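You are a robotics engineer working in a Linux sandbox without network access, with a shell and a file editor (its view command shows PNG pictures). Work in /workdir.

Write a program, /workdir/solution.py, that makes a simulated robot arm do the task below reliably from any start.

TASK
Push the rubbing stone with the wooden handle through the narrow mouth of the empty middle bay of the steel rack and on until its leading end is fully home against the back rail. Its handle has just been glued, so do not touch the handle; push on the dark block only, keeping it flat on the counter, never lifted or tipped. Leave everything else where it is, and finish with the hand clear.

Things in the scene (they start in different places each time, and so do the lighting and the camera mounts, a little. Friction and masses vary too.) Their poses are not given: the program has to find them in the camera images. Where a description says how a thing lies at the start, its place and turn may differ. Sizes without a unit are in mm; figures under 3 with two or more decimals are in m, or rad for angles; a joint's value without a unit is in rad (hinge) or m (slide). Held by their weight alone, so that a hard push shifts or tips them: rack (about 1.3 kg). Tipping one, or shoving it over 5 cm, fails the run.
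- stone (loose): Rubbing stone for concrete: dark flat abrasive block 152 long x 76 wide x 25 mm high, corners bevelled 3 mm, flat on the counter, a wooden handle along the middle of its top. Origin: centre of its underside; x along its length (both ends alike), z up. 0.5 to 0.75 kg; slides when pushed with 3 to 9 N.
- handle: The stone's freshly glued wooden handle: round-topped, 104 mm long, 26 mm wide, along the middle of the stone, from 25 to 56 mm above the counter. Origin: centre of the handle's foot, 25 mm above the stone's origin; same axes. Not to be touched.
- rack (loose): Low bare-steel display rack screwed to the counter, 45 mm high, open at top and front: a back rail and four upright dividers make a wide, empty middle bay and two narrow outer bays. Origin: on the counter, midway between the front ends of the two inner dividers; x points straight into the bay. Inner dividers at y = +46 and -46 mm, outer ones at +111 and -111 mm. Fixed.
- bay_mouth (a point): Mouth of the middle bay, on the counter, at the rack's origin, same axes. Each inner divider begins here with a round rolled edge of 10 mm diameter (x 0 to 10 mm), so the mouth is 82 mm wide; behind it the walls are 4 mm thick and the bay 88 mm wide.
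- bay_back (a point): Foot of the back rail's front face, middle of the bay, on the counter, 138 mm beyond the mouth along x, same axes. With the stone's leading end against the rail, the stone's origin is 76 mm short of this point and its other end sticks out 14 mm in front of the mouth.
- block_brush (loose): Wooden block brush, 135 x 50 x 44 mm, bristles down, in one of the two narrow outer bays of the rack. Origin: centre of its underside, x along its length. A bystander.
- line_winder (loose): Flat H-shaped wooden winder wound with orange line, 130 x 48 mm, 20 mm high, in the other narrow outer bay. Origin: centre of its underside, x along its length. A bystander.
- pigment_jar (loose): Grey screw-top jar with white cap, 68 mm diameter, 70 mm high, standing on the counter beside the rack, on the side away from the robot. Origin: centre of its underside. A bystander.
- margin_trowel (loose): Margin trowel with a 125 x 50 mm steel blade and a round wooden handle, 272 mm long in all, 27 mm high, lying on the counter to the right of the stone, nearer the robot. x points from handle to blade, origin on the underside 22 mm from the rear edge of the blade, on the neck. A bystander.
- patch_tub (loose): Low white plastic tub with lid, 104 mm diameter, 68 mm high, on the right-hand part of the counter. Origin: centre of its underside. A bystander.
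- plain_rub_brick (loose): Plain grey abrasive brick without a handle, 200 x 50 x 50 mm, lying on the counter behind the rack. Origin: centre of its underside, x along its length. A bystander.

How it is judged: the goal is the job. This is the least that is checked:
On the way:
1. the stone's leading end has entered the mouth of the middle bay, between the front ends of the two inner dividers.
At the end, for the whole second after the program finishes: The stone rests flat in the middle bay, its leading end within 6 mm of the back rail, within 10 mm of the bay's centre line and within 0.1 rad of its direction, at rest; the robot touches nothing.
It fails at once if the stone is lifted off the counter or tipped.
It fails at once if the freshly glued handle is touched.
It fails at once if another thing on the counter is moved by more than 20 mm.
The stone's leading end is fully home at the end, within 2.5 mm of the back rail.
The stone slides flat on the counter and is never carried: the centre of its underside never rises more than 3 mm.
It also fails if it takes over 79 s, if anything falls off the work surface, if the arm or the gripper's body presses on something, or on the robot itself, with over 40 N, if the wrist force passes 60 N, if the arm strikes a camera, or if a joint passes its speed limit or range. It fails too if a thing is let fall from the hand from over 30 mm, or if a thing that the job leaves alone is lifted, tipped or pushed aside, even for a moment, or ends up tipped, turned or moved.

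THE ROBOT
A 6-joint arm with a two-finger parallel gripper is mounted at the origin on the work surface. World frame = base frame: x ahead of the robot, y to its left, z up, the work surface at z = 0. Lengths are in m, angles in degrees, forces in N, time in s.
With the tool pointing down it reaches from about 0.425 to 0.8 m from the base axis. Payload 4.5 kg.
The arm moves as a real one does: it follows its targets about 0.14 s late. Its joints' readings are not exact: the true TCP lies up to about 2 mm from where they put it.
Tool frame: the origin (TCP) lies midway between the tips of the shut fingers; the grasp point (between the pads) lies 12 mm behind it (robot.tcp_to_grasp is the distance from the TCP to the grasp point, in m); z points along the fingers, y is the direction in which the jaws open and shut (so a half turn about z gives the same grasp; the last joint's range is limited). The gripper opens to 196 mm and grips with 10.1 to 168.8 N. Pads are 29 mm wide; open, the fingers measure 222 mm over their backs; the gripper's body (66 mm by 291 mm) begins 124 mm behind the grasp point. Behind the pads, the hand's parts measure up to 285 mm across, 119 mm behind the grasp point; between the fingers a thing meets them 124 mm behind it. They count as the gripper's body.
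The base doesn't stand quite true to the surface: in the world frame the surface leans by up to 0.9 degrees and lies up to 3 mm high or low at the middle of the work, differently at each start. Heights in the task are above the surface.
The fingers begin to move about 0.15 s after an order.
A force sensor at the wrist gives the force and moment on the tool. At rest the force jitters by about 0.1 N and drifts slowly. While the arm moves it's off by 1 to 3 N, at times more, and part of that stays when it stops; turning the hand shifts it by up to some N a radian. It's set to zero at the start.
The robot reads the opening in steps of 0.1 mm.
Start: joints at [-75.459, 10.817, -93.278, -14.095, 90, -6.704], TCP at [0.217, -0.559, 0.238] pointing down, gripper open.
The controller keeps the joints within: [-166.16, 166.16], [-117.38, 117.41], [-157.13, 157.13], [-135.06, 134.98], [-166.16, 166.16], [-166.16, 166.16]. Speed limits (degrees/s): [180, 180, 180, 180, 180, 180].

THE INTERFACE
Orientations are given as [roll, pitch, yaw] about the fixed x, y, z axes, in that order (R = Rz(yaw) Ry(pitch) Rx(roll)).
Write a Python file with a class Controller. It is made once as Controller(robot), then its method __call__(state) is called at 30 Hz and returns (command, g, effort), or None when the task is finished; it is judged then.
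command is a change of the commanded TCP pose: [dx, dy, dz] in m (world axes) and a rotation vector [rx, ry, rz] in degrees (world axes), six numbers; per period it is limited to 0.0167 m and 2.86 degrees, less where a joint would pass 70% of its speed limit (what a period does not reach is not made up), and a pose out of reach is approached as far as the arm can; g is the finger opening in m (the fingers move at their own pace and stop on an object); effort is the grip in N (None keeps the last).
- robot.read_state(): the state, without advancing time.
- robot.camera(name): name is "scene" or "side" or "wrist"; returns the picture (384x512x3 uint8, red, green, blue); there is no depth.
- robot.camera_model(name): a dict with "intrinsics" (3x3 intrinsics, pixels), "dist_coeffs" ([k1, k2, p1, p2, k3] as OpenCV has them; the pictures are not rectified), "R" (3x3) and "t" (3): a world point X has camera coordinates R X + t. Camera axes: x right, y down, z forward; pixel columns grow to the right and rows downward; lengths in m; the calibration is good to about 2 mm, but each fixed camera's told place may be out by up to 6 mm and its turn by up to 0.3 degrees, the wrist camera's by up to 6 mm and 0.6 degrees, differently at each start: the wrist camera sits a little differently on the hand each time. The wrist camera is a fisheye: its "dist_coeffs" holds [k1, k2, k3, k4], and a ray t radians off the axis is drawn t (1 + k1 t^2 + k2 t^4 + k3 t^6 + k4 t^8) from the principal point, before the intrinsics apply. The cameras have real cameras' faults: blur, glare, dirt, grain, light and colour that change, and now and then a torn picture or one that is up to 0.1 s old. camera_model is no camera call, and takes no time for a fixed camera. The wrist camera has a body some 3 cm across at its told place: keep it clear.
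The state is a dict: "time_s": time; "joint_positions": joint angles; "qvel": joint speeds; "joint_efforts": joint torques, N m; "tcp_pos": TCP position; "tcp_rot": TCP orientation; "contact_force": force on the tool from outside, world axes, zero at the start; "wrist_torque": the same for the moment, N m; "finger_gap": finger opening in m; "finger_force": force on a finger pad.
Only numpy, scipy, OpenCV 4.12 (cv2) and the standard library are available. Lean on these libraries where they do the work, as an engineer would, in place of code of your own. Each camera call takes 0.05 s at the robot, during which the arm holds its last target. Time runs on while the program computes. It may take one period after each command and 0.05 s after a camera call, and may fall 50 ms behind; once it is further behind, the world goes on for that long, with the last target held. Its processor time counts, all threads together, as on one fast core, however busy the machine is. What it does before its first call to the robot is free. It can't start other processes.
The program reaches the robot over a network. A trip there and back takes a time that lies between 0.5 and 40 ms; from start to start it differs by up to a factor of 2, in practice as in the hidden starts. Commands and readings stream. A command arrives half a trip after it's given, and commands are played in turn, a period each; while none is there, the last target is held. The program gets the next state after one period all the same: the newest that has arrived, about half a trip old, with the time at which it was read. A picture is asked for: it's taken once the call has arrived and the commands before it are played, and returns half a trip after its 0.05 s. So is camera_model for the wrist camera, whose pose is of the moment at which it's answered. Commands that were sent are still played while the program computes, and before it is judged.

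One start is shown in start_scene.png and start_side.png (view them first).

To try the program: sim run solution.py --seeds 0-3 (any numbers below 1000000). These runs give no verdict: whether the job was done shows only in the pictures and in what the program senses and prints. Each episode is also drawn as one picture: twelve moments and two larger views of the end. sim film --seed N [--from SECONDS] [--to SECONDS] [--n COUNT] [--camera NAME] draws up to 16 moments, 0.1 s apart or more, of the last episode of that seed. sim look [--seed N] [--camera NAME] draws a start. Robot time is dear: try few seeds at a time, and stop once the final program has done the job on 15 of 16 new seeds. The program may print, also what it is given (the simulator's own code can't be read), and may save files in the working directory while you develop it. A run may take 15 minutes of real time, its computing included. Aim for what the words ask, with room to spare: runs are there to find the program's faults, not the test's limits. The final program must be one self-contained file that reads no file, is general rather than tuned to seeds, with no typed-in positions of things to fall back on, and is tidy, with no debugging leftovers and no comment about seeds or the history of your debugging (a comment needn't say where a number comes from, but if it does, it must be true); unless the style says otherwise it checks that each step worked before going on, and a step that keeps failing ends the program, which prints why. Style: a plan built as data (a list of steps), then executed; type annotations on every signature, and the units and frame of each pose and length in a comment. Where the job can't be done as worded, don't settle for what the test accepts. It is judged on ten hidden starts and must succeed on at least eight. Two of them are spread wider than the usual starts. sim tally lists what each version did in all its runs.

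View /workdir/start_scene.png

View /workdir/start_side.png

```bash
cd /workdir; ls -la; sim --help; sim run --help; sim film --help; sim look --help; nproc; python3 -c "import cv2,scipy,numpy;print(cv2.__version__,scipy.__version__,numpy.__version__)"
```

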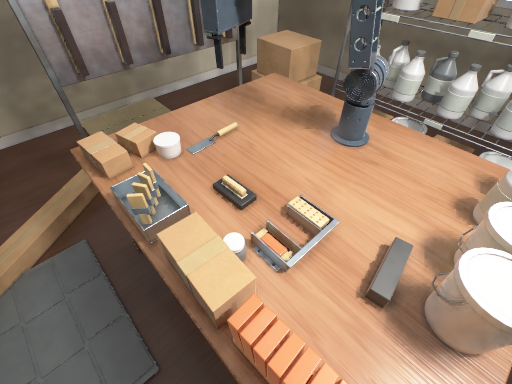

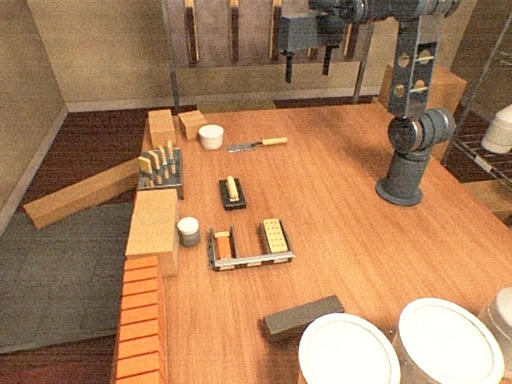

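```text
total 616
drwxr-xr-x  3 agent agent   4096 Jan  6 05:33 .
drwxr-xr-x 23 root  root    4096 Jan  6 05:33 ..
drwxr-xr-x  2 agent agent   4096 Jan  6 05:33 pics
-rw-r--r--  1 agent agent 266544 Jan  1  1970 start_scene.png
-rw-r--r--  1 agent agent 346462 Jan  1  1970 start_side.png
usage: sim [-h] {run,look,film,tally} ...

positional arguments:
  {run,look,film,tally}

options:
  -h, --help            show this help message and exit
usage: sim run [-h] [--seeds SEEDS] [--film] program

positional arguments:
  program

options:
  -h, --help     show this help message and exit
  --seeds SEEDS
  --film
usage: sim film [-h] [--seed SEED] [--from START] [--to STOP] [--n N]
                [--camera CAMERA]

options:
  -h, --help       show this help message and exit
  --seed SEED
  --from START
  --to STOP
  --n N
  --camera CAMERA
usage: sim look [-h] [--seed SEED] [--camera CAMERA]

options:
  -h, --help       show this help message and exit
  --seed SEED
  --camera CAMERA
4
4.12.0 1.16.1 2.3.5
```

```bash
cd /workdir; sim look --seed 1; sim look --seed 2 --camera wrist; sim look --seed 3 --camera side; ls pics; sim tally
```

```text
picture: /workdir/pics/look_1.png
picture: /workdir/pics/look_2.png
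picture: /workdir/pics/look_3.png
look_1.png
look_2.png
look_3.png
no runs yet
```

View /workdir/pics/look_1.png

View /workdir/pics/look_2.png

View /workdir/pics/look_3.png

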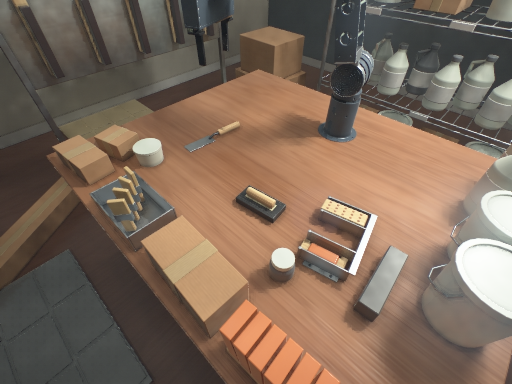

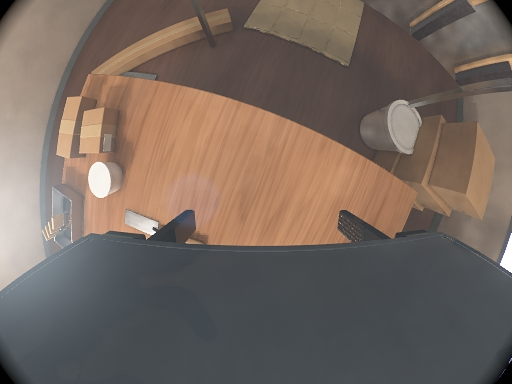

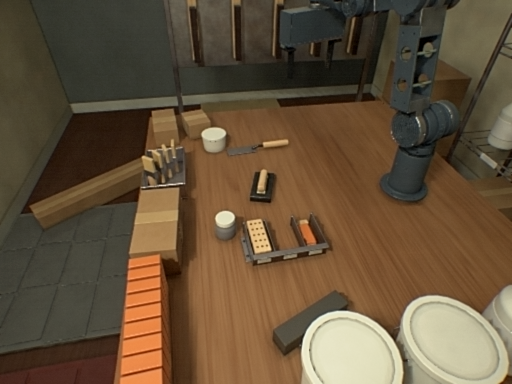

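```bash
cd /workdir; mkdir -p data dev; cat > dev/probe0.py <<'E'
import numpy as np, pickle, time, os
class Controller:
    def __init__(s, robot):
        s.r=robot
    def __call__(s, st):
        d={'state':st}
        for n in ('scene','side','wrist'):
            d[n]=[s.r.camera(n) for _ in range(3)]; d[n+'_m']=s.r.camera_model(n)
        k=len([f for f in os.listdir('/workdir/data') if f.startswith('p0_')])
        pickle.dump(d,open('/workdir/data/p0_%d.pkl'%int(time.time()*1000%1e9),'wb'))
        print(st); print({n:d[n+'_m'] for n in ('scene','side','wrist')}); print(os.getcwd(), [a for a in dir(s.r) if a[0]!='_'], s.r.tcp_to_grasp)
        return None
E
sim run dev/probe0.py --seeds 0; ls data
```

```text
seed 0: ran (2.03 s)
  peaks (forces smoothed over 0.04 s; joint_speed as a share of its limit): {'wrist_N': 0.02, 'joint_speed': 0.0}
  printed:
    {'time_s': 0.0, 'joint_positions': array([-75.45913234,  10.84449712, -93.27778734, -14.07258865,
            90.00019004,  -6.70533688]), 'qvel': array([ 0.0580135 , -0.03594899, -0.123389  , -0.06533672, -0.08151126,
           -0.00249471]), 'joint_efforts': array([-1.11347397e-01, -3.69673496e+01,  3.14584332e+01, -8.23083310e+00,
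           -5.67555556e-04,  3.71441175e-03]), 'tcp_pos': array([ 0.21739278, -0.55907955,  0.23811828]), 'tcp_rot': array([-1.79994009e+02,  4.93336921e-02, -6.87537930e+01]), 'contact_force': array([0., 0., 0.]), 'wrist_torque': array([-4.36107096e-05, -6.13616616e-04,  3.71183072e-04]), 'finger_force': 0.0, 'finger_gap': 0.196539}
    {'scene': {'intrinsics': array([[264.21333333,   0.        , 255.5       ],
           [  0.        , 264.21333333, 191.5       ],
           [  0.        ,   0.        ,   1.        ]]), 'dist_coeffs': array([-0.0033,  0.0014,  0.    ,  0.    ,  0.    ]), 'R': array([[-0.71808807,  0.69580709,  0.01421286],
           [ 0.49798923,  0.52798751, -0.68792145],
           [-0.48616483, -0.48691034, -0.72564597]]), 't': array([ 0.38827827, -0.25883948,  1.21685886])}, 'side': {'intrinsics': array([[338.624,   0.   , 255.5  ],
           [  0.   , 338.624, 191.5  ],
           [  0.   ,   0.   ,   1.   ]]), 'dist_coeffs': array([-0.05,  0.06,  0.  ,  0.  ,  0.  ]), 'R': array([[-0.98365975,  0.1790843 ,  0.0185018 ],
           [ 0.1045196 ,  0.65170919, -0.75123285],
           [-0.1465918 , -0.73702371, -0.65977791]]), 't': array([ 0.56396005, -0.02590239,  1.26138532])}, 'wrist': {'intrinsics': array([[197.3504,   0.    , 255.1832],
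           [  0.    , 197.344 , 199.404 ],
           [  0.    ,   0.    ,   1.    ]]), 'dist_coeffs': array([-2.257e-02,  2.700e-03, -1.720e-03, -2.000e-05]), 'R': array([[-9.31939891e-01, -3.62612435e-01,  5.11921225e-04],
           [-3.53913417e-01,  9.09888360e-01,  2.16445064e-01],
           [-7.89514628e-02,  2.01532613e-01, -9.76294665e-01]]), 't': array([0.01396511, 0.55829734, 0.61848858])}}
    /workdir ['PlanningError', 'camera', 'camera_model', 'read_state', 'tcp_to_grasp'] 0.0115
1 run
p0_213630508.pkl
```

```bash
cd /workdir; cat > dev/a0.py <<'E'
import pickle,glob,numpy as np,cv2
from scipy.spatial.transform import Rotation as Ro
np.set_printoptions(precision=4,suppress=True)
d=pickle.load(open(glob.glob('data/p0_*')[0],'rb'))
st=d['state'];Rt=Ro.from_euler('xyz',st['tcp_rot'],degrees=True).as_matrix()
for n in('scene','side','wrist'):
    m=d[n+'_m'];print(n,-m['R'].T@m['t'])
m=d['wrist_m'];print(Rt.T@(-m['R'].T@m['t']-st['tcp_pos']));print(Rt.T@m['R'].T)
def top(n,z):
    m=d[n+'_m'];xs=np.arange(0.2,1.0,.001);ys=np.arange(0.5,-0.6,-.001)
    X,Y=np.meshgrid(xs,ys);P=np.stack([X,Y,X*0+z],-1).reshape(-1,3)
    uv=cv2.projectPoints(P,cv2.Rodrigues(m['R'])[0],m['t'],m['intrinsics'],m['dist_coeffs'])[0].reshape(*X.shape,2).astype('f4')
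    return cv2.remap(d[n][0],uv,None,cv2.INTER_CUBIC)
cv2.imwrite('pics/t.png',np.hstack([top('scene',.02),top('side',.02)])[...,::-1])
E
python3 dev/a0.py
```

View /workdir/pics/t.png

```text
scene [0.9993 0.459  0.6994]
side [0.7424 0.8456 0.8023]
wrist [ 0.2594 -0.6276  0.483 ]
[ 0.0789 -0.0144 -0.2449]
[[ 0.0003 -0.9765 -0.2156]
 [ 1.      0.0001  0.0007]
 [-0.0006 -0.2156  0.9765]]
```

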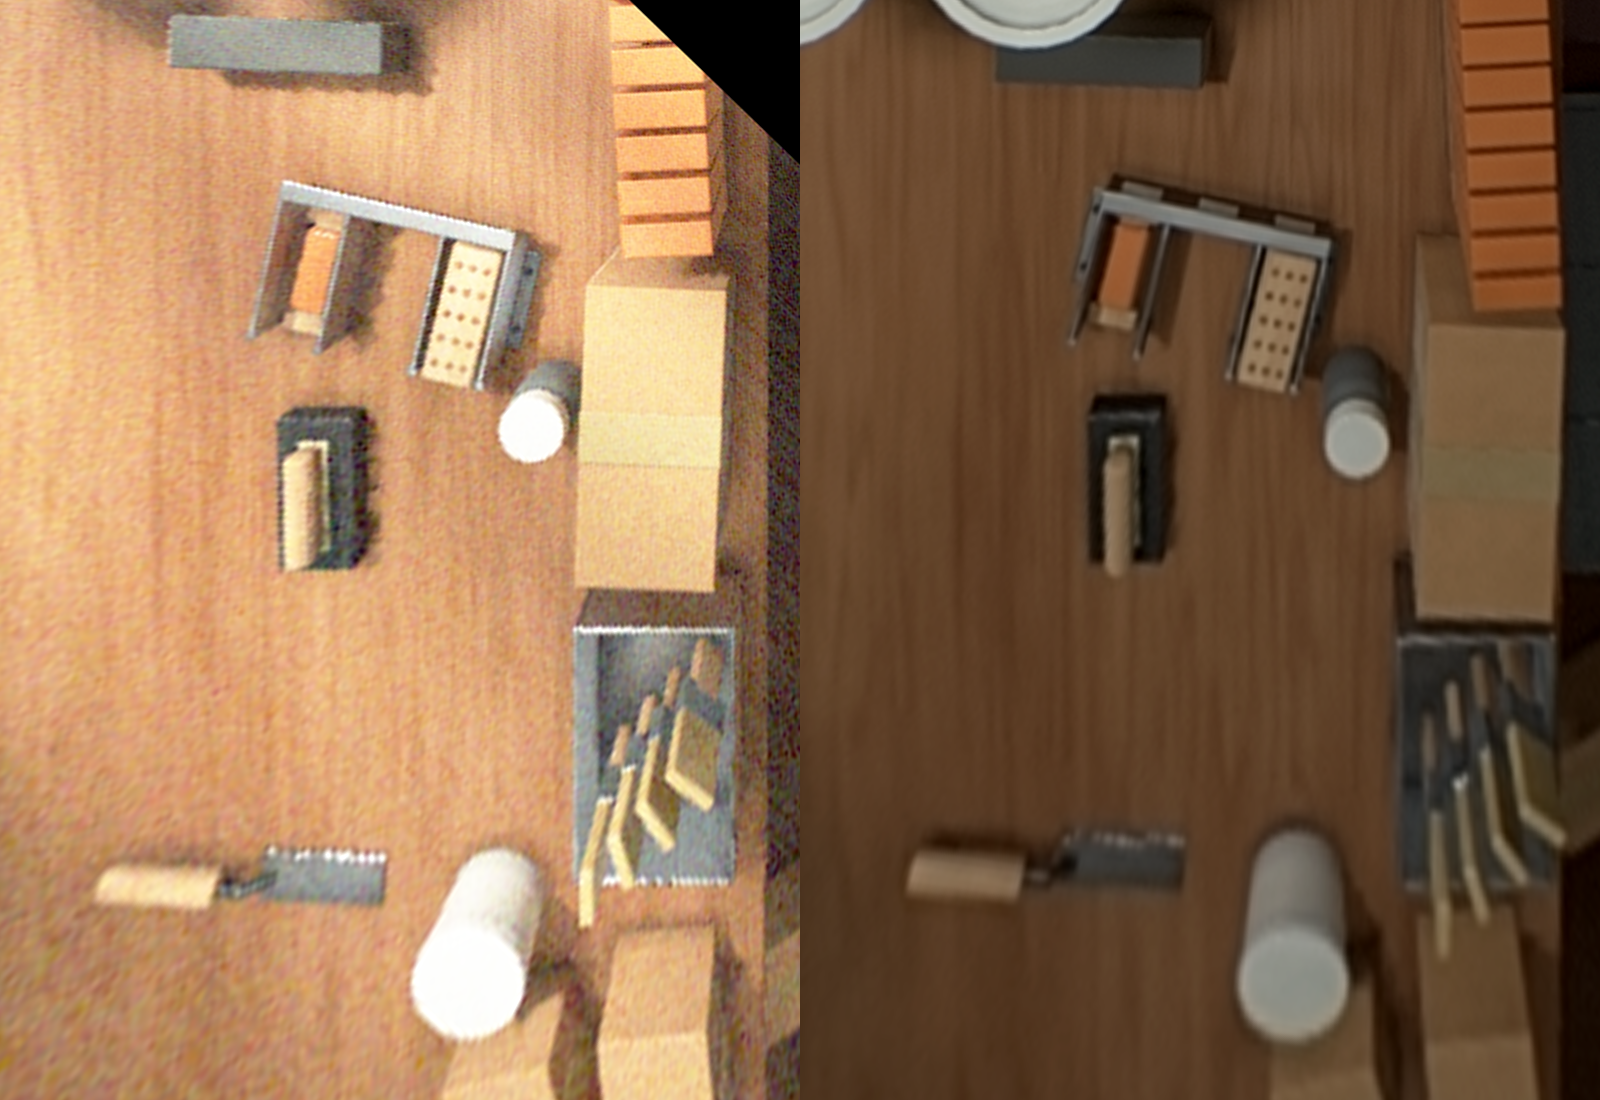

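```bash
cd /workdir; cat > dev/probe1.py <<'E'
import numpy as np, pickle, time, os
from scipy.spatial.transform import Rotation as Ro
def down(yaw): return Ro.from_euler('xyz',[180,0,yaw],degrees=True)
class Controller:
    def __init__(s, robot):
        s.r=robot; s.gen=None; s.d={'views':[],'log':[]}; s.g=0.045
    def move(s,p,yaw,v=0.3,w=70):
        p=np.array(p,float); dp=p-s.p; dr=(down(yaw)*s.R.inv()).as_rotvec(degrees=True)
        n=int(30*max(1.5*np.linalg.norm(dp)/v,1.5*np.linalg.norm(dr)/w,0.4))
        u=np.linspace(0,1,n+1); u=np.diff(u*u*(3-2*u))
        for k in u: yield np.r_[dp*k,dr*k]
        s.p=p; s.R=down(yaw)
        for _ in range(14): yield np.zeros(6)
    def snap(s,names):
        for n in names:
            s.d['views'].append(dict(name=n,img=[s.r.camera(n) for _ in range(3)],m=s.r.camera_model(n),st=s.r.read_state(),p=s.p))
    def run(s):
        s.snap(['scene','side'])
        yield from s.move([0.5,-0.25,0.238],0)
        for p,y in [([0.48,0.05,0.14],0),([0.56,-0.03,0.14],90),([0.56,0.03,0.085],90),([0.60,0.0,0.085],130)]:
            yield from s.move(p,y); s.snap(['wrist'])
        s.snap(['scene','side'])
        pickle.dump(s.d,open('/workdir/data/p1_%d.pkl'%int(time.time()*1000%1e10),'wb'))
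    def __call__(s, st):
        s.st=st
        if s.gen is None:
            s.p=st['tcp_pos'].copy(); s.R=Ro.from_euler('xyz',st['tcp_rot'],degrees=True); s.gen=s.run()
        s.d['log'].append(st)
        c=next(s.gen,None)
        return None if c is None else (c,s.g,20)
E
sim run dev/probe1.py --seeds 0; cat > dev/a1.py <<'E'
import pickle,glob,numpy as np,cv2,sys
np.set_printoptions(precision=4,suppress=True,linewidth=160)
d=pickle.load(open(sorted(glob.glob('data/p1_*'))[int(sys.argv[1])],'rb'))
ims=[]
for v in d['views'][2:]:
    print(v['name'],v['p'],v['st']['tcp_pos'],v['st']['tcp_rot'],v['st']['joint_positions'],v['st']['contact_force'],v['st']['time_s'],v['st']['finger_gap'])
    ims.append(cv2.resize(v['img'][0],None,fx=1.6,fy=1.6,interpolation=cv2.INTER_CUBIC))
cv2.imwrite('pics/t.png',np.vstack([np.hstack(ims[i:i+2]) for i in(0,2,4)])[...,::-1])
E
python3 dev/a1.py 0
```

View /workdir/pics/t.png

```text
seed 0: ran (12.41 s)
  peaks (forces smoothed over 0.04 s; joint_speed as a share of its limit): {'wrist_N': 3.49, 'joint_speed': 0.43}
seed 0 drawn, picture: /workdir/pics/film_2_0.png
1 run
wrist [0.48 0.05 0.14] [0.4801 0.0499 0.1404] [-179.9864   -0.0553   -0.0053] [  -2.418     0.0109 -125.5376  -35.6032   90.0159   -2.4127] [-2.1513 -0.9179 -0.1424] 5.3 0.044982
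wrist [ 0.56 -0.03  0.14] [ 0.56   -0.0302  0.1404] [179.9927  -0.0406  89.9983] [ -10.2821   11.4154 -112.4337  -33.849    90.0413 -100.2804] [-1.2576 -3.5921 -0.117 ] 7.9333 0.044982
wrist [0.56  0.03  0.085] [0.5601 0.0298 0.0855] [179.9812  -0.0563  89.993 ] [  -4.161    17.2902 -117.4024  -44.7073   90.0575  -94.1539] [-1.7135 -3.9245 -0.0363] 9.0667 0.044982
wrist [0.6   0.    0.085] [ 0.6    -0.0001  0.0854] [179.9956  -0.0452 129.9979] [  -6.7352   22.1104 -109.881   -41.9615   90.0342 -136.733 ] [-0.016  -4.0822  0.0824] 10.6333 0.044982
scene [0.6   0.    0.085] [ 0.6    -0.0002  0.0854] [179.9963  -0.0438 129.9985] [  -6.7373   22.1111 -109.8767  -41.9584   90.0327 -136.7358] [-0.0407 -3.9905  0.0207] 10.8667 0.044982
side [0.6   0.    0.085] [ 0.6    -0.0002  0.0854] [179.9961  -0.0468 129.9976] [  -6.7388   22.1118 -109.8768  -41.9571   90.0349 -136.7364] [-0.0538 -4.0868  0.0253] 11.1 0.044982
```

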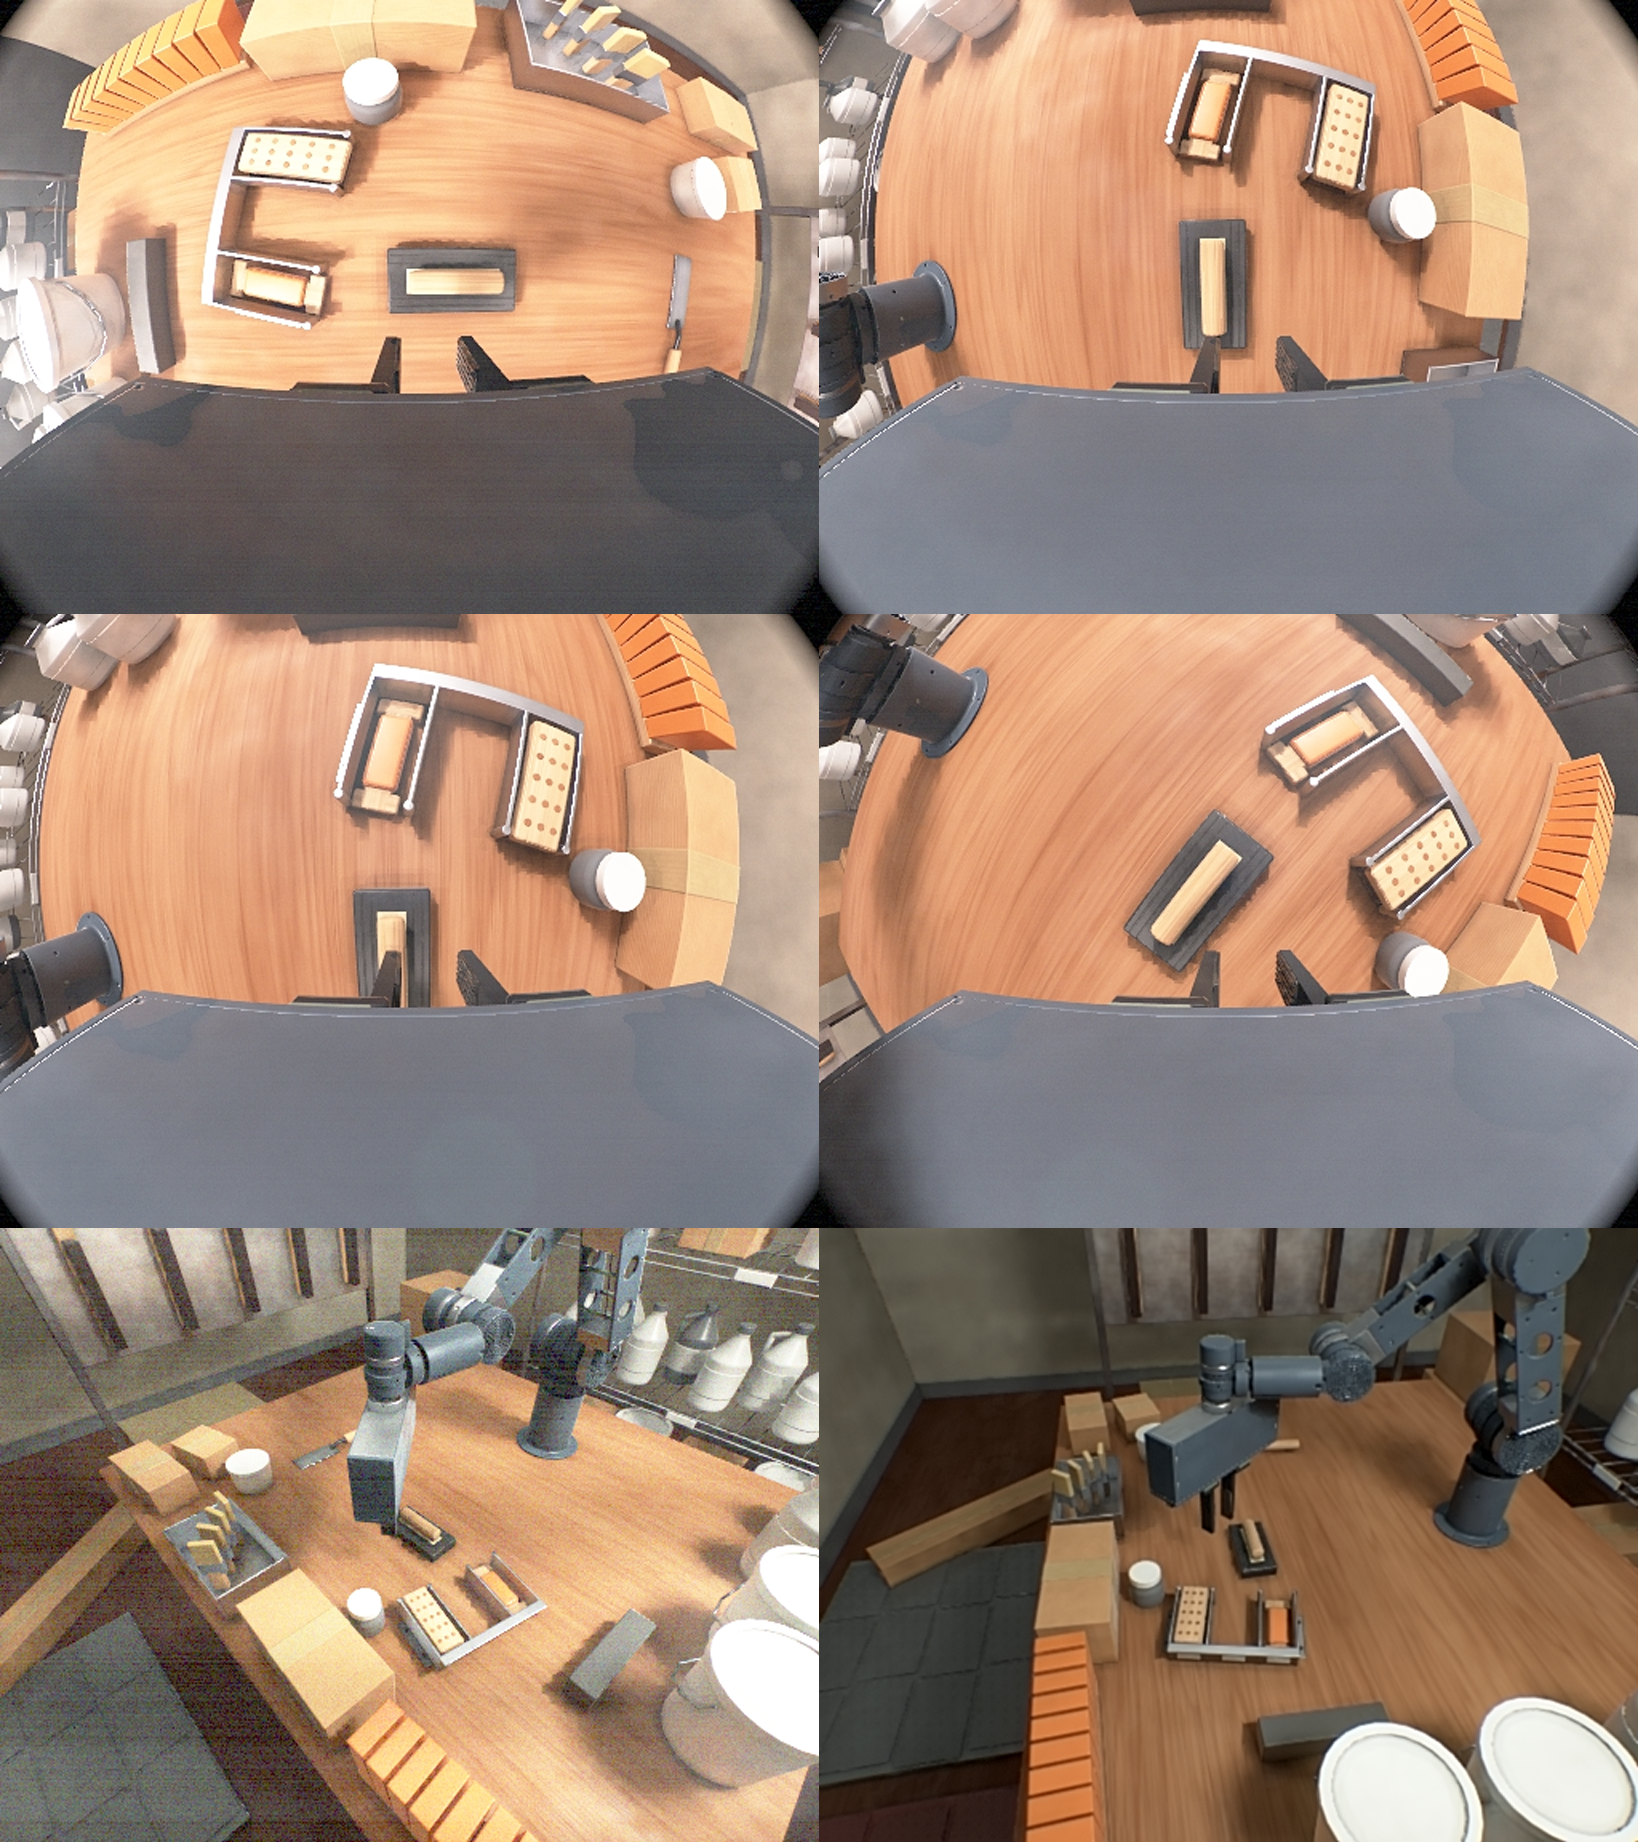

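```bash
cd /workdir; sim run dev/probe1.py --seeds 1-6; cat > dev/a2.py <<'E'
import pickle,glob,numpy as np,cv2,sys
def top(v,z,x0=.35,x1=.85,y0=-.2,y1=.4,s=.001):
    m=v['m'];xs=np.arange(x0,x1,s);ys=np.arange(y1,y0,-s)
    X,Y=np.meshgrid(xs,ys);P=np.stack([X,Y,X*0+z],-1).reshape(-1,1,3)
    f=cv2.fisheye.projectPoints if v['name']=='wrist' else cv2.projectPoints
    uv=f(P,cv2.Rodrigues(m['R'])[0],m['t'],m['intrinsics'],m['dist_coeffs'])[0].reshape(*X.shape,2).astype('f4')
    return cv2.remap(np.mean(v['img'],0).astype('u1'),uv,None,cv2.INTER_CUBIC)
if __name__=='__main__':
  ims=[]
  for f in sorted(glob.glob('data/p1_*')):
    d=pickle.load(open(f,'rb')); ims.append(top(d['views'][3],.045))
  ims.append(ims[0]*0)
  cv2.imwrite('pics/t.png',np.vstack([np.hstack(ims[i:i+4]) for i in(0,4)])[...,::-1])
E
python3 dev/a2.py
```

View /workdir/pics/t.png

```text
seed 1: ran (12.64 s)
  peaks (forces smoothed over 0.04 s; joint_speed as a share of its limit): {'wrist_N': 3.48, 'joint_speed': 0.43}
seed 2: ran (12.52 s)
  peaks (forces smoothed over 0.04 s; joint_speed as a share of its limit): {'wrist_N': 3.47, 'joint_speed': 0.43}
seed 3: ran (12.17 s)
  peaks (forces smoothed over 0.04 s; joint_speed as a share of its limit): {'wrist_N': 3.51, 'joint_speed': 0.43}
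seed 4: ran (12.72 s)
  peaks (forces smoothed over 0.04 s; joint_speed as a share of its limit): {'wrist_N': 3.5, 'joint_speed': 0.43}
seed 5: ran (12.44 s)
  peaks (forces smoothed over 0.04 s; joint_speed as a share of its limit): {'wrist_N': 3.5, 'joint_speed': 0.43}
seed 6: ran (12.44 s)
  peaks (forces smoothed over 0.04 s; joint_speed as a share of its limit): {'wrist_N': 3.49, 'joint_speed': 0.43}
seed 1 drawn, picture: /workdir/pics/film_8_1.png
seed 2 drawn, picture: /workdir/pics/film_8_2.png
seed 3 drawn, picture: /workdir/pics/film_8_3.png
seed 4 drawn, picture: /workdir/pics/film_8_4.png
seed 5 drawn, picture: /workdir/pics/film_8_5.png
seed 6 drawn, picture: /workdir/pics/film_8_6.png
6 run
```

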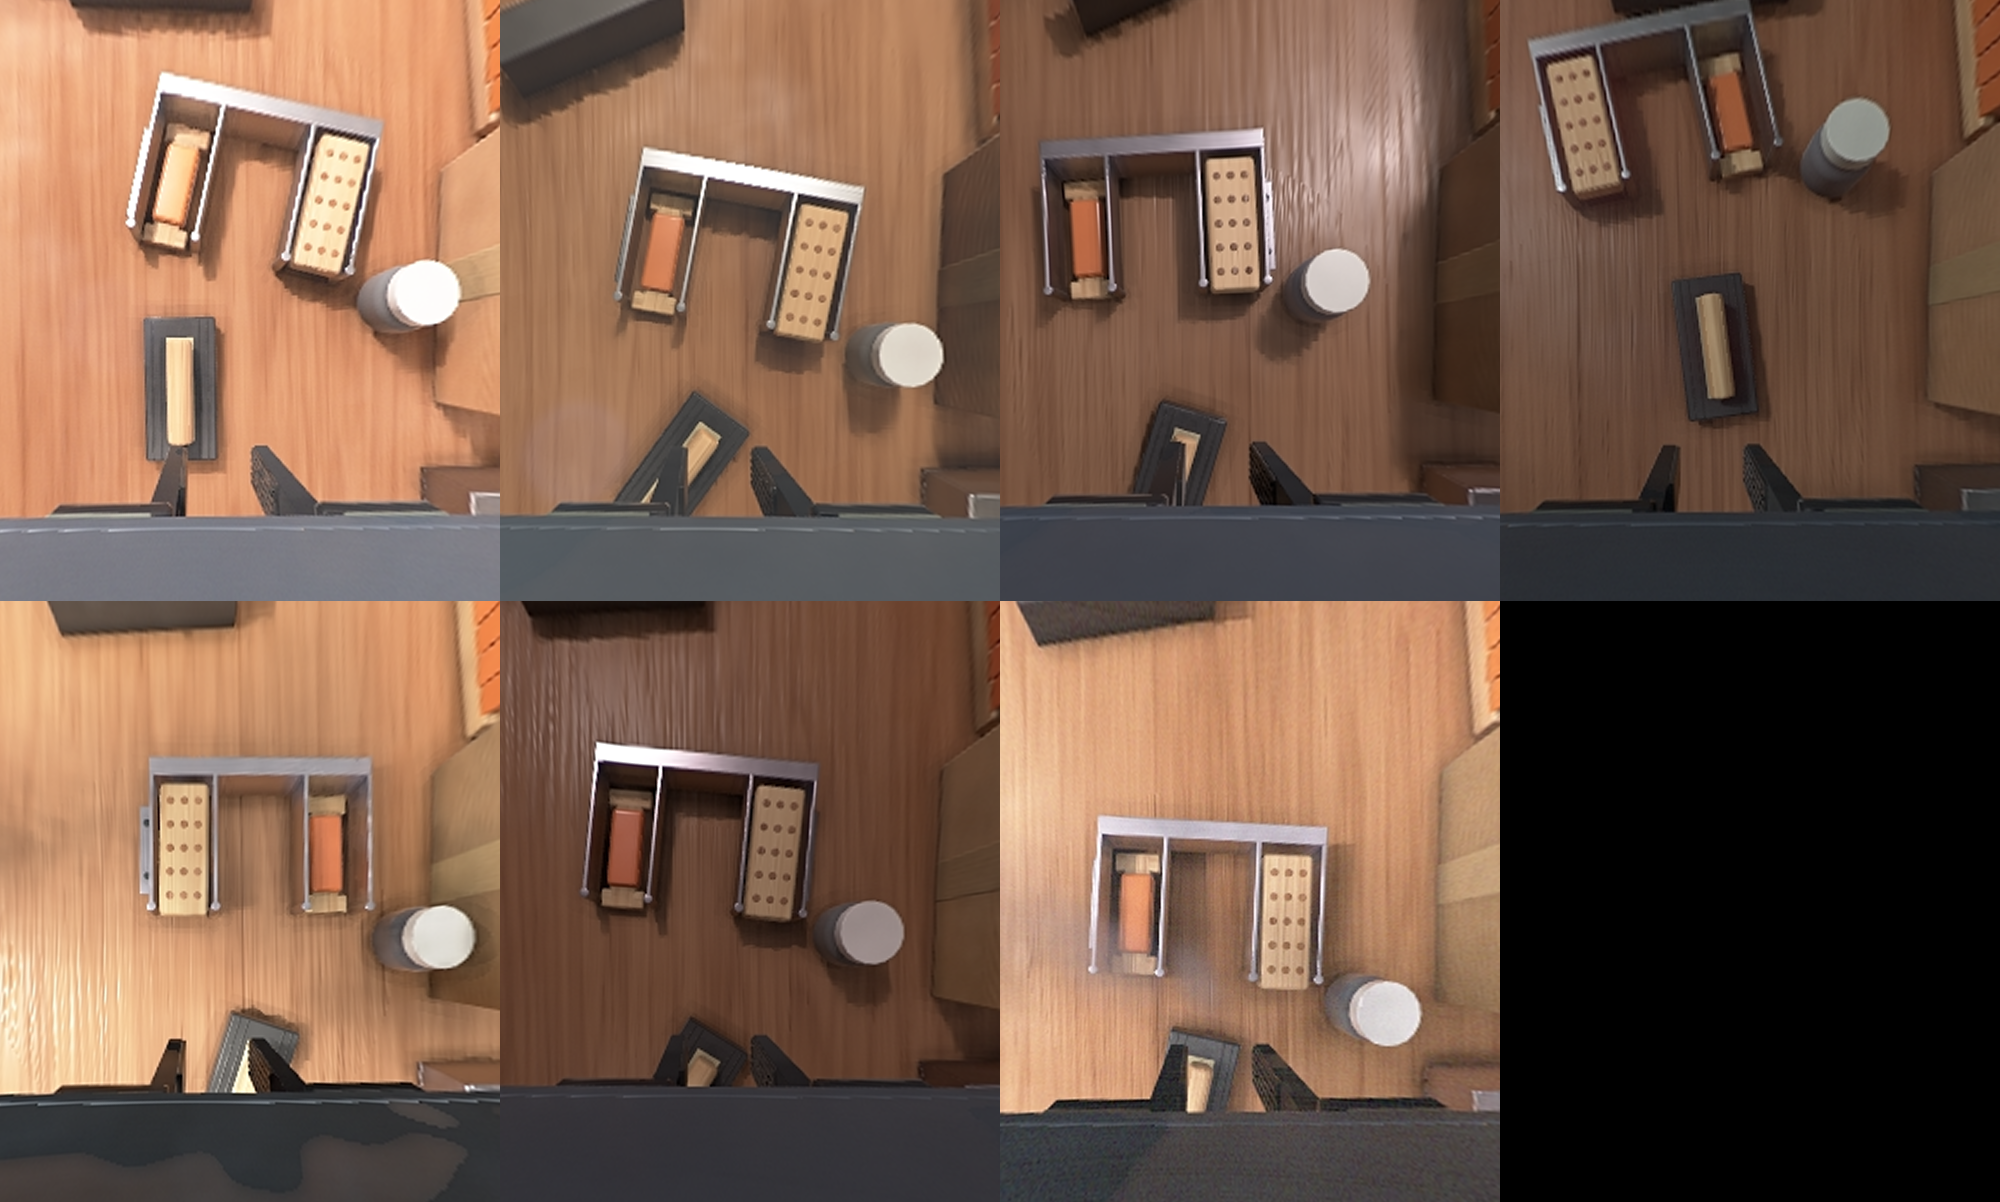

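```bash
cd /workdir; cat > dev/a3.py <<'E'
import pickle,glob,numpy as np,cv2,sys
from scipy.spatial.transform import Rotation as Ro
np.set_printoptions(precision=5,suppress=True,linewidth=160)
F=sorted(glob.glob('data/p1_*'))
D=[pickle.load(open(f,'rb')) for f in F]
for d in D[:3]:
  for v in d['views'][2:6]:
    st=v['st'];m=v['m'];Rt=Ro.from_euler('xyz',st['tcp_rot'],degrees=True).as_matrix()
    print(Rt.T@(-m['R'].T@m['t']-st['tcp_pos']),Ro.from_matrix(Rt.T@m['R'].T).as_euler('xyz',degrees=True),m['intrinsics'][:2].ravel())
def crop(k,i,x,y,w=130,h=130):
    im=np.mean(D[k]['views'][i]['img'],0)[y:y+h,x:x+w]
    im=255*(im/255)**.7
    return cv2.resize(im,(650,650),interpolation=cv2.INTER_CUBIC).clip(0,255).astype('u1')
cv2.imwrite('pics/t.png',np.vstack([np.hstack([crop(0,5,180,115),crop(3,4,190,100),crop(0,4,200,25,170,170)]),np.hstack([crop(0,2,200,140),crop(0,6,200,60,90,90),crop(3,7,215,150,90,90)])])[...,::-1])
E
python3 dev/a3.py
```

View /workdir/pics/t.png

```text
[ 0.07885 -0.01438 -0.24491] [-12.45316   0.03468  89.98516] [197.3504   0.     255.1832   0.     197.344  199.404 ]
[ 0.07886 -0.01439 -0.24492] [-12.44992   0.03438  89.98454] [197.3504   0.     255.1832   0.     197.344  199.404 ]
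[ 0.07886 -0.01439 -0.24493] [-12.45004   0.03523  89.9843 ] [197.3504   0.     255.1832   0.     197.344  199.404 ]
[ 0.07886 -0.01438 -0.24492] [-12.45066   0.03513  89.98455] [197.3504   0.     255.1832   0.     197.344  199.404 ]
[ 0.07886 -0.01441 -0.24491] [-12.45186   0.03504  89.98335] [197.3504   0.     255.1832   0.     197.344  199.404 ]
[ 0.07886 -0.0144  -0.24492] [-12.45128   0.03486  89.98492] [197.3504   0.     255.1832   0.     197.344  199.404 ]
[ 0.07886 -0.0144  -0.24493] [-12.45016   0.03577  89.98463] [197.3504   0.     255.1832   0.     197.344  199.404 ]
[ 0.07885 -0.0144  -0.24494] [-12.45316   0.03541  89.98541] [197.3504   0.     255.1832   0.     197.344  199.404 ]
[ 0.07886 -0.01438 -0.24493] [-12.45114   0.03486  89.98457] [197.3504   0.     255.1832   0.     197.344  199.404 ]
[ 0.07886 -0.01439 -0.2449 ] [-12.45015   0.03193  89.98393] [197.3504   0.     255.1832   0.     197.344  199.404 ]
[ 0.07885 -0.01439 -0.24494] [-12.45079   0.03654  89.98576] [197.3504   0.     255.1832   0.     197.344  199.404 ]
[ 0.07886 -0.01438 -0.24494] [-12.45149   0.03705  89.9844 ] [197.3504   0.     255.1832   0.     197.344  199.404 ]
```

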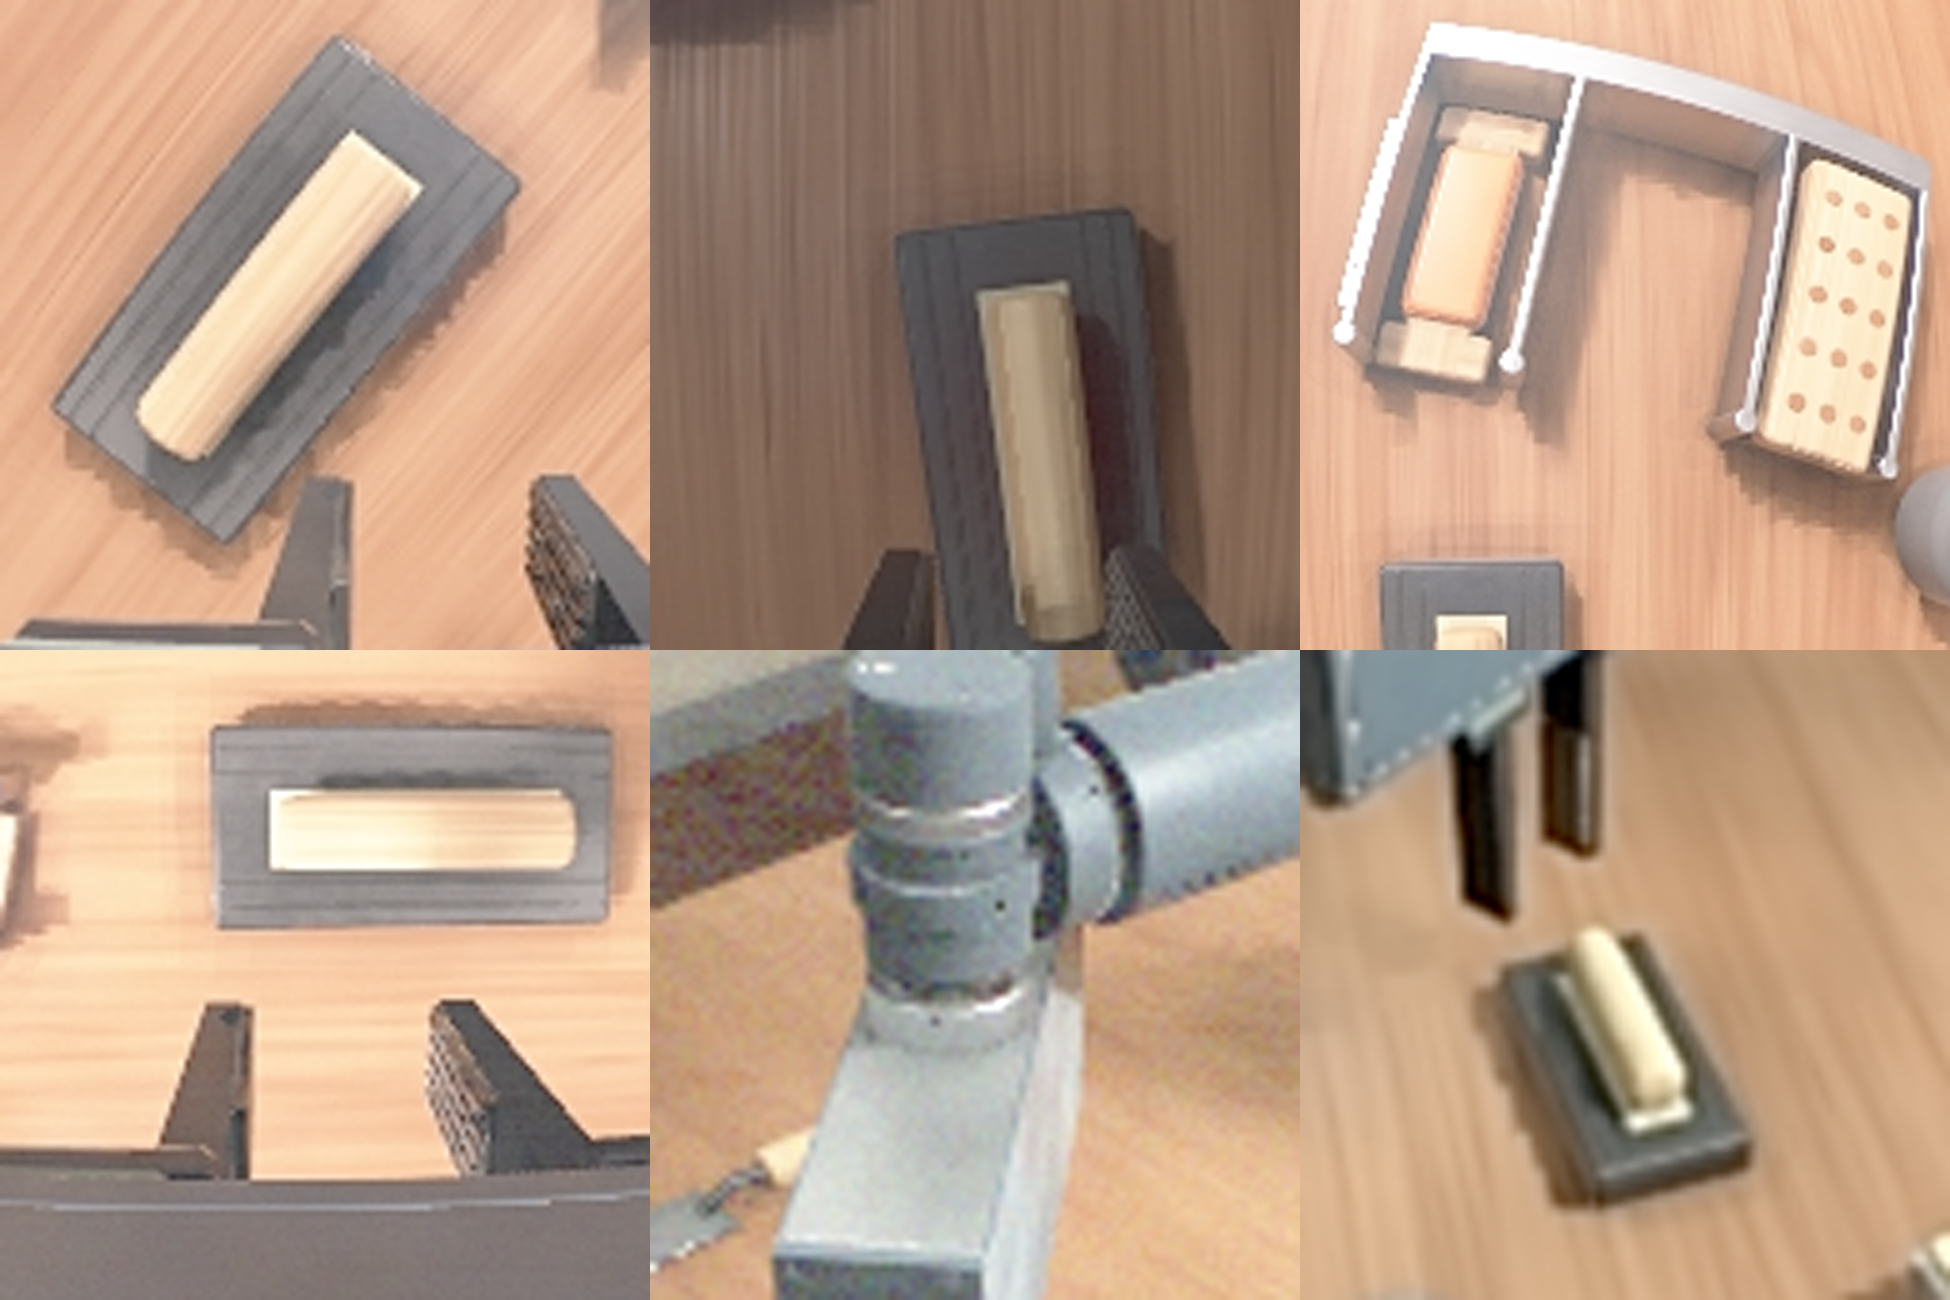

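```bash
cd /workdir; cat > dev/vis.py <<'E'
from __future__ import annotations

from dataclasses import dataclass, field, replace
from typing import Callable, Iterator

import cv2
import numpy as np
from scipy.ndimage import gaussian_filter1d, map_coordinates
from scipy.optimize import least_squares
from scipy.spatial.transform import Rotation

Array = np.ndarray
Box = tuple[float, float, float, float]  # x from, x to, y from, y to (m)

# Shapes of the things, m, each in its own frame.
STONE_HALF_LENGTH = 0.076
STONE_HALF_WIDTH = 0.038
STONE_SHOULDER = 0.0235  # height at which the block's sides meet its eased top edge
RACK_HEIGHT = 0.045
BAY_DEPTH = 0.138
DIVIDERS_Y = (-0.111, -0.046, 0.046, 0.111)
ROLL_RADIUS = 0.005


class StepFailed(Exception):
    """A step's check did not hold; the message says why."""


def wrap(angle: float, period: float = 2 * np.pi) -> float:
    """The equivalent of an angle (rad) that lies nearest to zero."""
    return (angle + period / 2) % period - period / 2


def compose(frame: Array, local: Array | tuple[float, float, float]) -> Array:
    """The planar pose `local`, given in `frame`, in the frame that `frame` is given in."""
    c, s = np.cos(frame[2]), np.sin(frame[2])
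    return frame + np.array([c * local[0] - s * local[1], s * local[0] + c * local[1], local[2]])


def relative(frame: Array, pose: Array) -> Array:
    """The planar pose `pose` as seen from `frame`; the inverse of compose."""
    c, s = np.cos(frame[2]), np.sin(frame[2])
    x, y, yaw = pose - frame
    return np.array([c * x + s * y, c * y - s * x, wrap(yaw)])


@dataclass
class View:
    """A picture and its told camera: a world point X (m) has camera coordinates R X + t."""

    image: Array
    model: dict
    gap: float | None = None  # finger opening (m) for the wrist camera; None for a fixed one

    def pixels(self, points: Array, mount: Array = np.zeros(6)) -> Array:
        """Pixels of world points (m). `mount` corrects the camera: m and rad, camera frame."""
        seen = (points @ self.model["R"].T + self.model["t"]).reshape(-1, 1, 3)
        project = cv2.projectPoints if self.gap is None else cv2.fisheye.projectPoints
        return project(seen, mount[3:].copy(), mount[:3].copy(), self.model["intrinsics"],
                       self.model["dist_coeffs"])[0].reshape(-1, 2)

    def centre(self) -> Array:
        """The camera's told place, m, world frame."""
        return -self.model["R"].T @ self.model["t"]


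def warmth(image: Array) -> Array:
    """High on wood, lit or shaded, and near zero on steel and stone."""
    return (image[..., 0] - image[..., 2]) / (image[..., 0] + image[..., 2] + 10)


def top_view(view: View, area: Box, cell: float, height: float) -> Array:
    """The picture resampled on a level plane: row = world y, column = world x, `cell` m apart."""
    x, y = np.meshgrid(np.arange(area[0], area[1], cell), np.arange(area[2], area[3], cell))
    uv = view.pixels(np.column_stack([x.ravel(), y.ravel(), np.full(x.size, height)]))
    return cv2.remap(view.image, uv.reshape(*x.shape, 2).astype(np.float32), None,
                     cv2.INTER_LINEAR, borderMode=cv2.BORDER_REPLICATE)


def mean_over(feature: Array, boxes: list[Box], yaw: float, cell: float) -> Array:
    """For a thing at each cell, turned by `yaw`, the feature's mean over boxes in its frame."""
    corners = np.array([[(x0, y0), (x1, y0), (x1, y1), (x0, y1)] for x0, x1, y0, y1 in boxes])
    c, s = np.cos(yaw), np.sin(yaw)
    corners = corners @ np.array([[c, s], [-s, c]]) / cell
    half = int(np.abs(corners).max()) + 2
    kernel = np.zeros((2 * half + 1, 2 * half + 1), np.uint8)
    for quad in corners:
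        cv2.fillConvexPoly(kernel, np.round((quad + half) * 16).astype(np.int32), 255, shift=4)
    return cv2.filter2D(feature, -1, kernel.astype(np.float32) / kernel.sum())


def stone_scorer(view: View, area: Box, cell: float) -> Callable[[float], Array]:
    """Scores a dark grey block with wood all round it and a pale handle on top."""
    block, handle = (top_view(view, area, cell, z) for z in (0.02, 0.045))
    warm, block_light, handle_light = warmth(block), np.log(block[..., 0] + 10), np.log(handle[..., 0] + 10)
    rim = [(-0.07, 0.07, 0.02, 0.033), (-0.07, 0.07, -0.033, -0.02),
           (0.06, 0.07, -0.02, 0.02), (-0.07, -0.06, -0.02, 0.02)]
    around = [(-0.09, 0.09, 0.045, 0.055), (-0.09, 0.09, -0.055, -0.045),
              (0.083, 0.093, -0.045, 0.045), (-0.093, -0.083, -0.045, 0.045)]

    def score(yaw: float) -> Array:
        greyer = mean_over(warm, around, yaw, cell) - mean_over(warm, rim, yaw, cell)
        paler = (mean_over(handle_light, [(-0.045, 0.045, -0.008, 0.008)], yaw, cell)
                 - mean_over(block_light, rim, yaw, cell))
        return np.sqrt(greyer.clip(0) * paler.clip(0))

    return score


def rack_scorer(view: View, area: Box, cell: float) -> Callable[[float], Array]:
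    """Scores the comb of bare steel that the tops of the dividers and the back rail make."""
    blue = np.log(top_view(view, area, cell, RACK_HEIGHT)[..., 2] + 10)
    ridge = (blue - cv2.GaussianBlur(blue, (0, 0), 0.008 / cell)).clip(-0.2, 0.2)
    bars = [(0.0, BAY_DEPTH, y - 0.001, y + 0.001) for y in DIVIDERS_Y]
    rail = [(BAY_DEPTH + 0.002, BAY_DEPTH + 0.014, DIVIDERS_Y[0], DIVIDERS_Y[-1])]

    def score(yaw: float) -> Array:
        parts = [mean_over(ridge, part, yaw, cell).clip(0) for part in (bars[::3], bars[1:3], rail)]
        return np.cbrt(np.prod(parts, axis=0))

    return score


def search(views: list[View], scorer: Callable, area: Box, cell: float, yaws: Array, dbg=None) -> tuple[Array, float]:
    """The planar pose (world frame) in `area` that scores best over the views, and its score."""
    scorers = [scorer(view, area, cell) for view in views]
    scores = np.array([np.mean([score(yaw) for score in scorers], axis=0) for yaw in yaws])
    k, row, column = np.unravel_index(scores.argmax(), scores.shape)
    if dbg is not None:
        m=scores.max(0); cv2.circle(m,(column,row),int(.03/cell),0,-1); dbg.append(m.max())
    return np.array([area[0] + column * cell, area[2] + row * cell, yaws[k]]), float(scores.max())
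E
cat > dev/t1.py <<'E'
import pickle,glob,time,sys
sys.path.insert(0,'dev')
from vis import *
cv2.setNumThreads(1)
np.set_printoptions(precision=3,suppress=True,linewidth=160)
for f in sorted(glob.glob('data/p1_*')):
    d=pickle.load(open(f,'rb'))
    V=[View(np.median(v['img'],0).astype('f4'),v['m'],0.045 if v['name']=='wrist' else None) for v in d['views']]
    print(f)
    for vs in (V[:1],V[1:2],V[:2],V[2:3]):
        t=time.time();g=[]
        s,a=search(vs,stone_scorer,(.3,.85,-.45,.45),.004,np.radians(np.arange(0,180,7.5)),g);t1=time.time()
        r,b=search(vs,rack_scorer,(.3,.85,-.45,.45),.004,np.radians(np.arange(0,360,4)),g)
        print('  ',s,'%.3f/%.3f'%(a,g[0]),r,'%.3f/%.3f'%(b,g[1]),relative(r,s),'%.2f %.2f'%(t1-t,time.time()-t1))
E
python3 dev/t1.py
```

```text
data/p1_9213701937.pkl
   [0.512 0.01  1.571] 0.354/0.226 [0.58  0.15  1.326] 0.100/0.068 [-0.152  0.032  0.244] 0.19 0.55
   [0.524 0.014 1.571] 0.452/0.340 [0.584 0.15  1.326] 0.150/0.093 [-0.146  0.025  0.244] 0.18 0.53
   [0.52  0.014 1.571] 0.378/0.261 [0.584 0.15  1.326] 0.075/0.058 [-0.147  0.029  0.244] 0.36 1.09
   [0.524 0.01  1.571] 0.399/0.235 [0.588 0.154 1.396] 0.107/0.075 [-0.153  0.038  0.175] 0.17 0.54
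data/p1_9213734942.pkl
   [ 0.528 -0.058  0.916] 0.457/0.350 [0.572 0.094 1.396] 0.160/0.095 [-0.157  0.017 -0.48 ] 0.17 0.54
   [ 0.532 -0.062  0.785] 0.373/0.275 [ 0.544 -0.138  0.977] 0.061/0.060 [ 0.056  0.052 -0.192] 0.18 0.54
   [ 0.528 -0.062  0.916] 0.405/0.307 [0.572 0.094 1.396] 0.080/0.047 [-0.161  0.016 -0.48 ] 0.34 1.04
   [ 0.52  -0.078  0.916] 0.479/0.306 [0.568 0.082 1.396] 0.120/0.096 [-0.166  0.019 -0.48 ] 0.17 0.51
data/p1_9213735057.pkl
   [ 0.52  -0.086  1.309] 0.376/0.305 [0.512 0.114 1.606] 0.091/0.063 [-0.2   -0.001 -0.297] 0.19 0.57
   [ 0.52  -0.082  1.309] 0.340/0.255 [0.44  0.114 1.606] 0.077/0.076 [-0.199 -0.073 -0.297] 0.18 0.58
   [ 0.52  -0.086  1.309] 0.357/0.258 [0.508 0.118 1.606] 0.068/0.067 [-0.204 -0.005 -0.297] 0.38 1.16
   [ 0.52  -0.09   1.309] 0.524/0.358 [0.508 0.114 1.606] 0.132/0.077 [-0.204 -0.005 -0.297] 0.19 0.57
data/p1_9213735551.pkl
   [0.568 0.054 1.702] 0.351/0.200 [0.532 0.234 1.815] 0.139/0.086 [-0.183  0.009 -0.113] 0.18 0.54
   [0.564 0.058 1.702] 0.440/0.324 [0.524 0.234 1.745] 0.136/0.103 [-0.18  -0.009 -0.044] 0.17 0.53
   [0.568 0.054 1.702] 0.392/0.282 [0.524 0.234 1.745] 0.132/0.077 [-0.185 -0.012 -0.044] 0.35 1.09
   [0.568 0.062 1.702] 0.462/0.263 [0.524 0.242 1.815] 0.122/0.074 [-0.185  0.001 -0.113] 0.17 0.52
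data/p1_9213736728.pkl
   [ 0.584 -0.106  1.178] 0.358/0.285 [0.6   0.086 1.536] 0.124/0.060 [-0.192  0.009 -0.358] 0.18 0.53
   [ 0.592 -0.102  1.309] 0.307/0.254 [0.608 0.09  1.536] 0.143/0.109 [-0.192  0.009 -0.227] 0.18 0.53
   [ 0.588 -0.102  1.178] 0.320/0.221 [0.608 0.09  1.536] 0.072/0.055 [-0.193  0.013 -0.358] 0.33 1.04
   [ 0.6   -0.102  1.309] 0.427/0.274 [0.616 0.09  1.606] 0.116/0.089 [-0.191  0.023 -0.297] 0.17 0.52
data/p1_9213752729.pkl
   [ 0.528 -0.114  1.047] 0.456/0.345 [0.536 0.086 1.466] 0.110/0.077 [-0.2   -0.013 -0.419] 0.17 0.52
   [ 0.528 -0.106  1.047] 0.336/0.225 [0.54  0.098 1.466] 0.109/0.093 [-0.204 -0.009 -0.419] 0.17 0.52
   [ 0.528 -0.11   1.047] 0.383/0.267 [0.536 0.086 1.466] 0.099/0.080 [-0.196 -0.013 -0.419] 0.35 1.04
   [ 0.536 -0.114  1.047] 0.450/0.292 [0.544 0.086 1.466] 0.148/0.103 [-0.2   -0.013 -0.419] 0.16 0.51
data/p1_9213753196.pkl
   [ 0.536 -0.11   1.309] 0.410/0.300 [0.556 0.022 1.536] 0.154/0.083 [-0.133  0.015 -0.227] 0.18 0.55
   [ 0.532 -0.11   1.309] 0.449/0.288 [0.548 0.03  1.466] 0.137/0.097 [-0.141  0.001 -0.157] 0.18 0.56
   [ 0.532 -0.114  1.309] 0.420/0.274 [0.548 0.026 1.466] 0.112/0.074 [-0.141  0.001 -0.157] 0.37 1.15
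   [ 0.536 -0.122  1.309] 0.472/0.338 [0.556 0.026 1.536] 0.103/0.061 [-0.149  0.015 -0.227] 0.18 0.58
```

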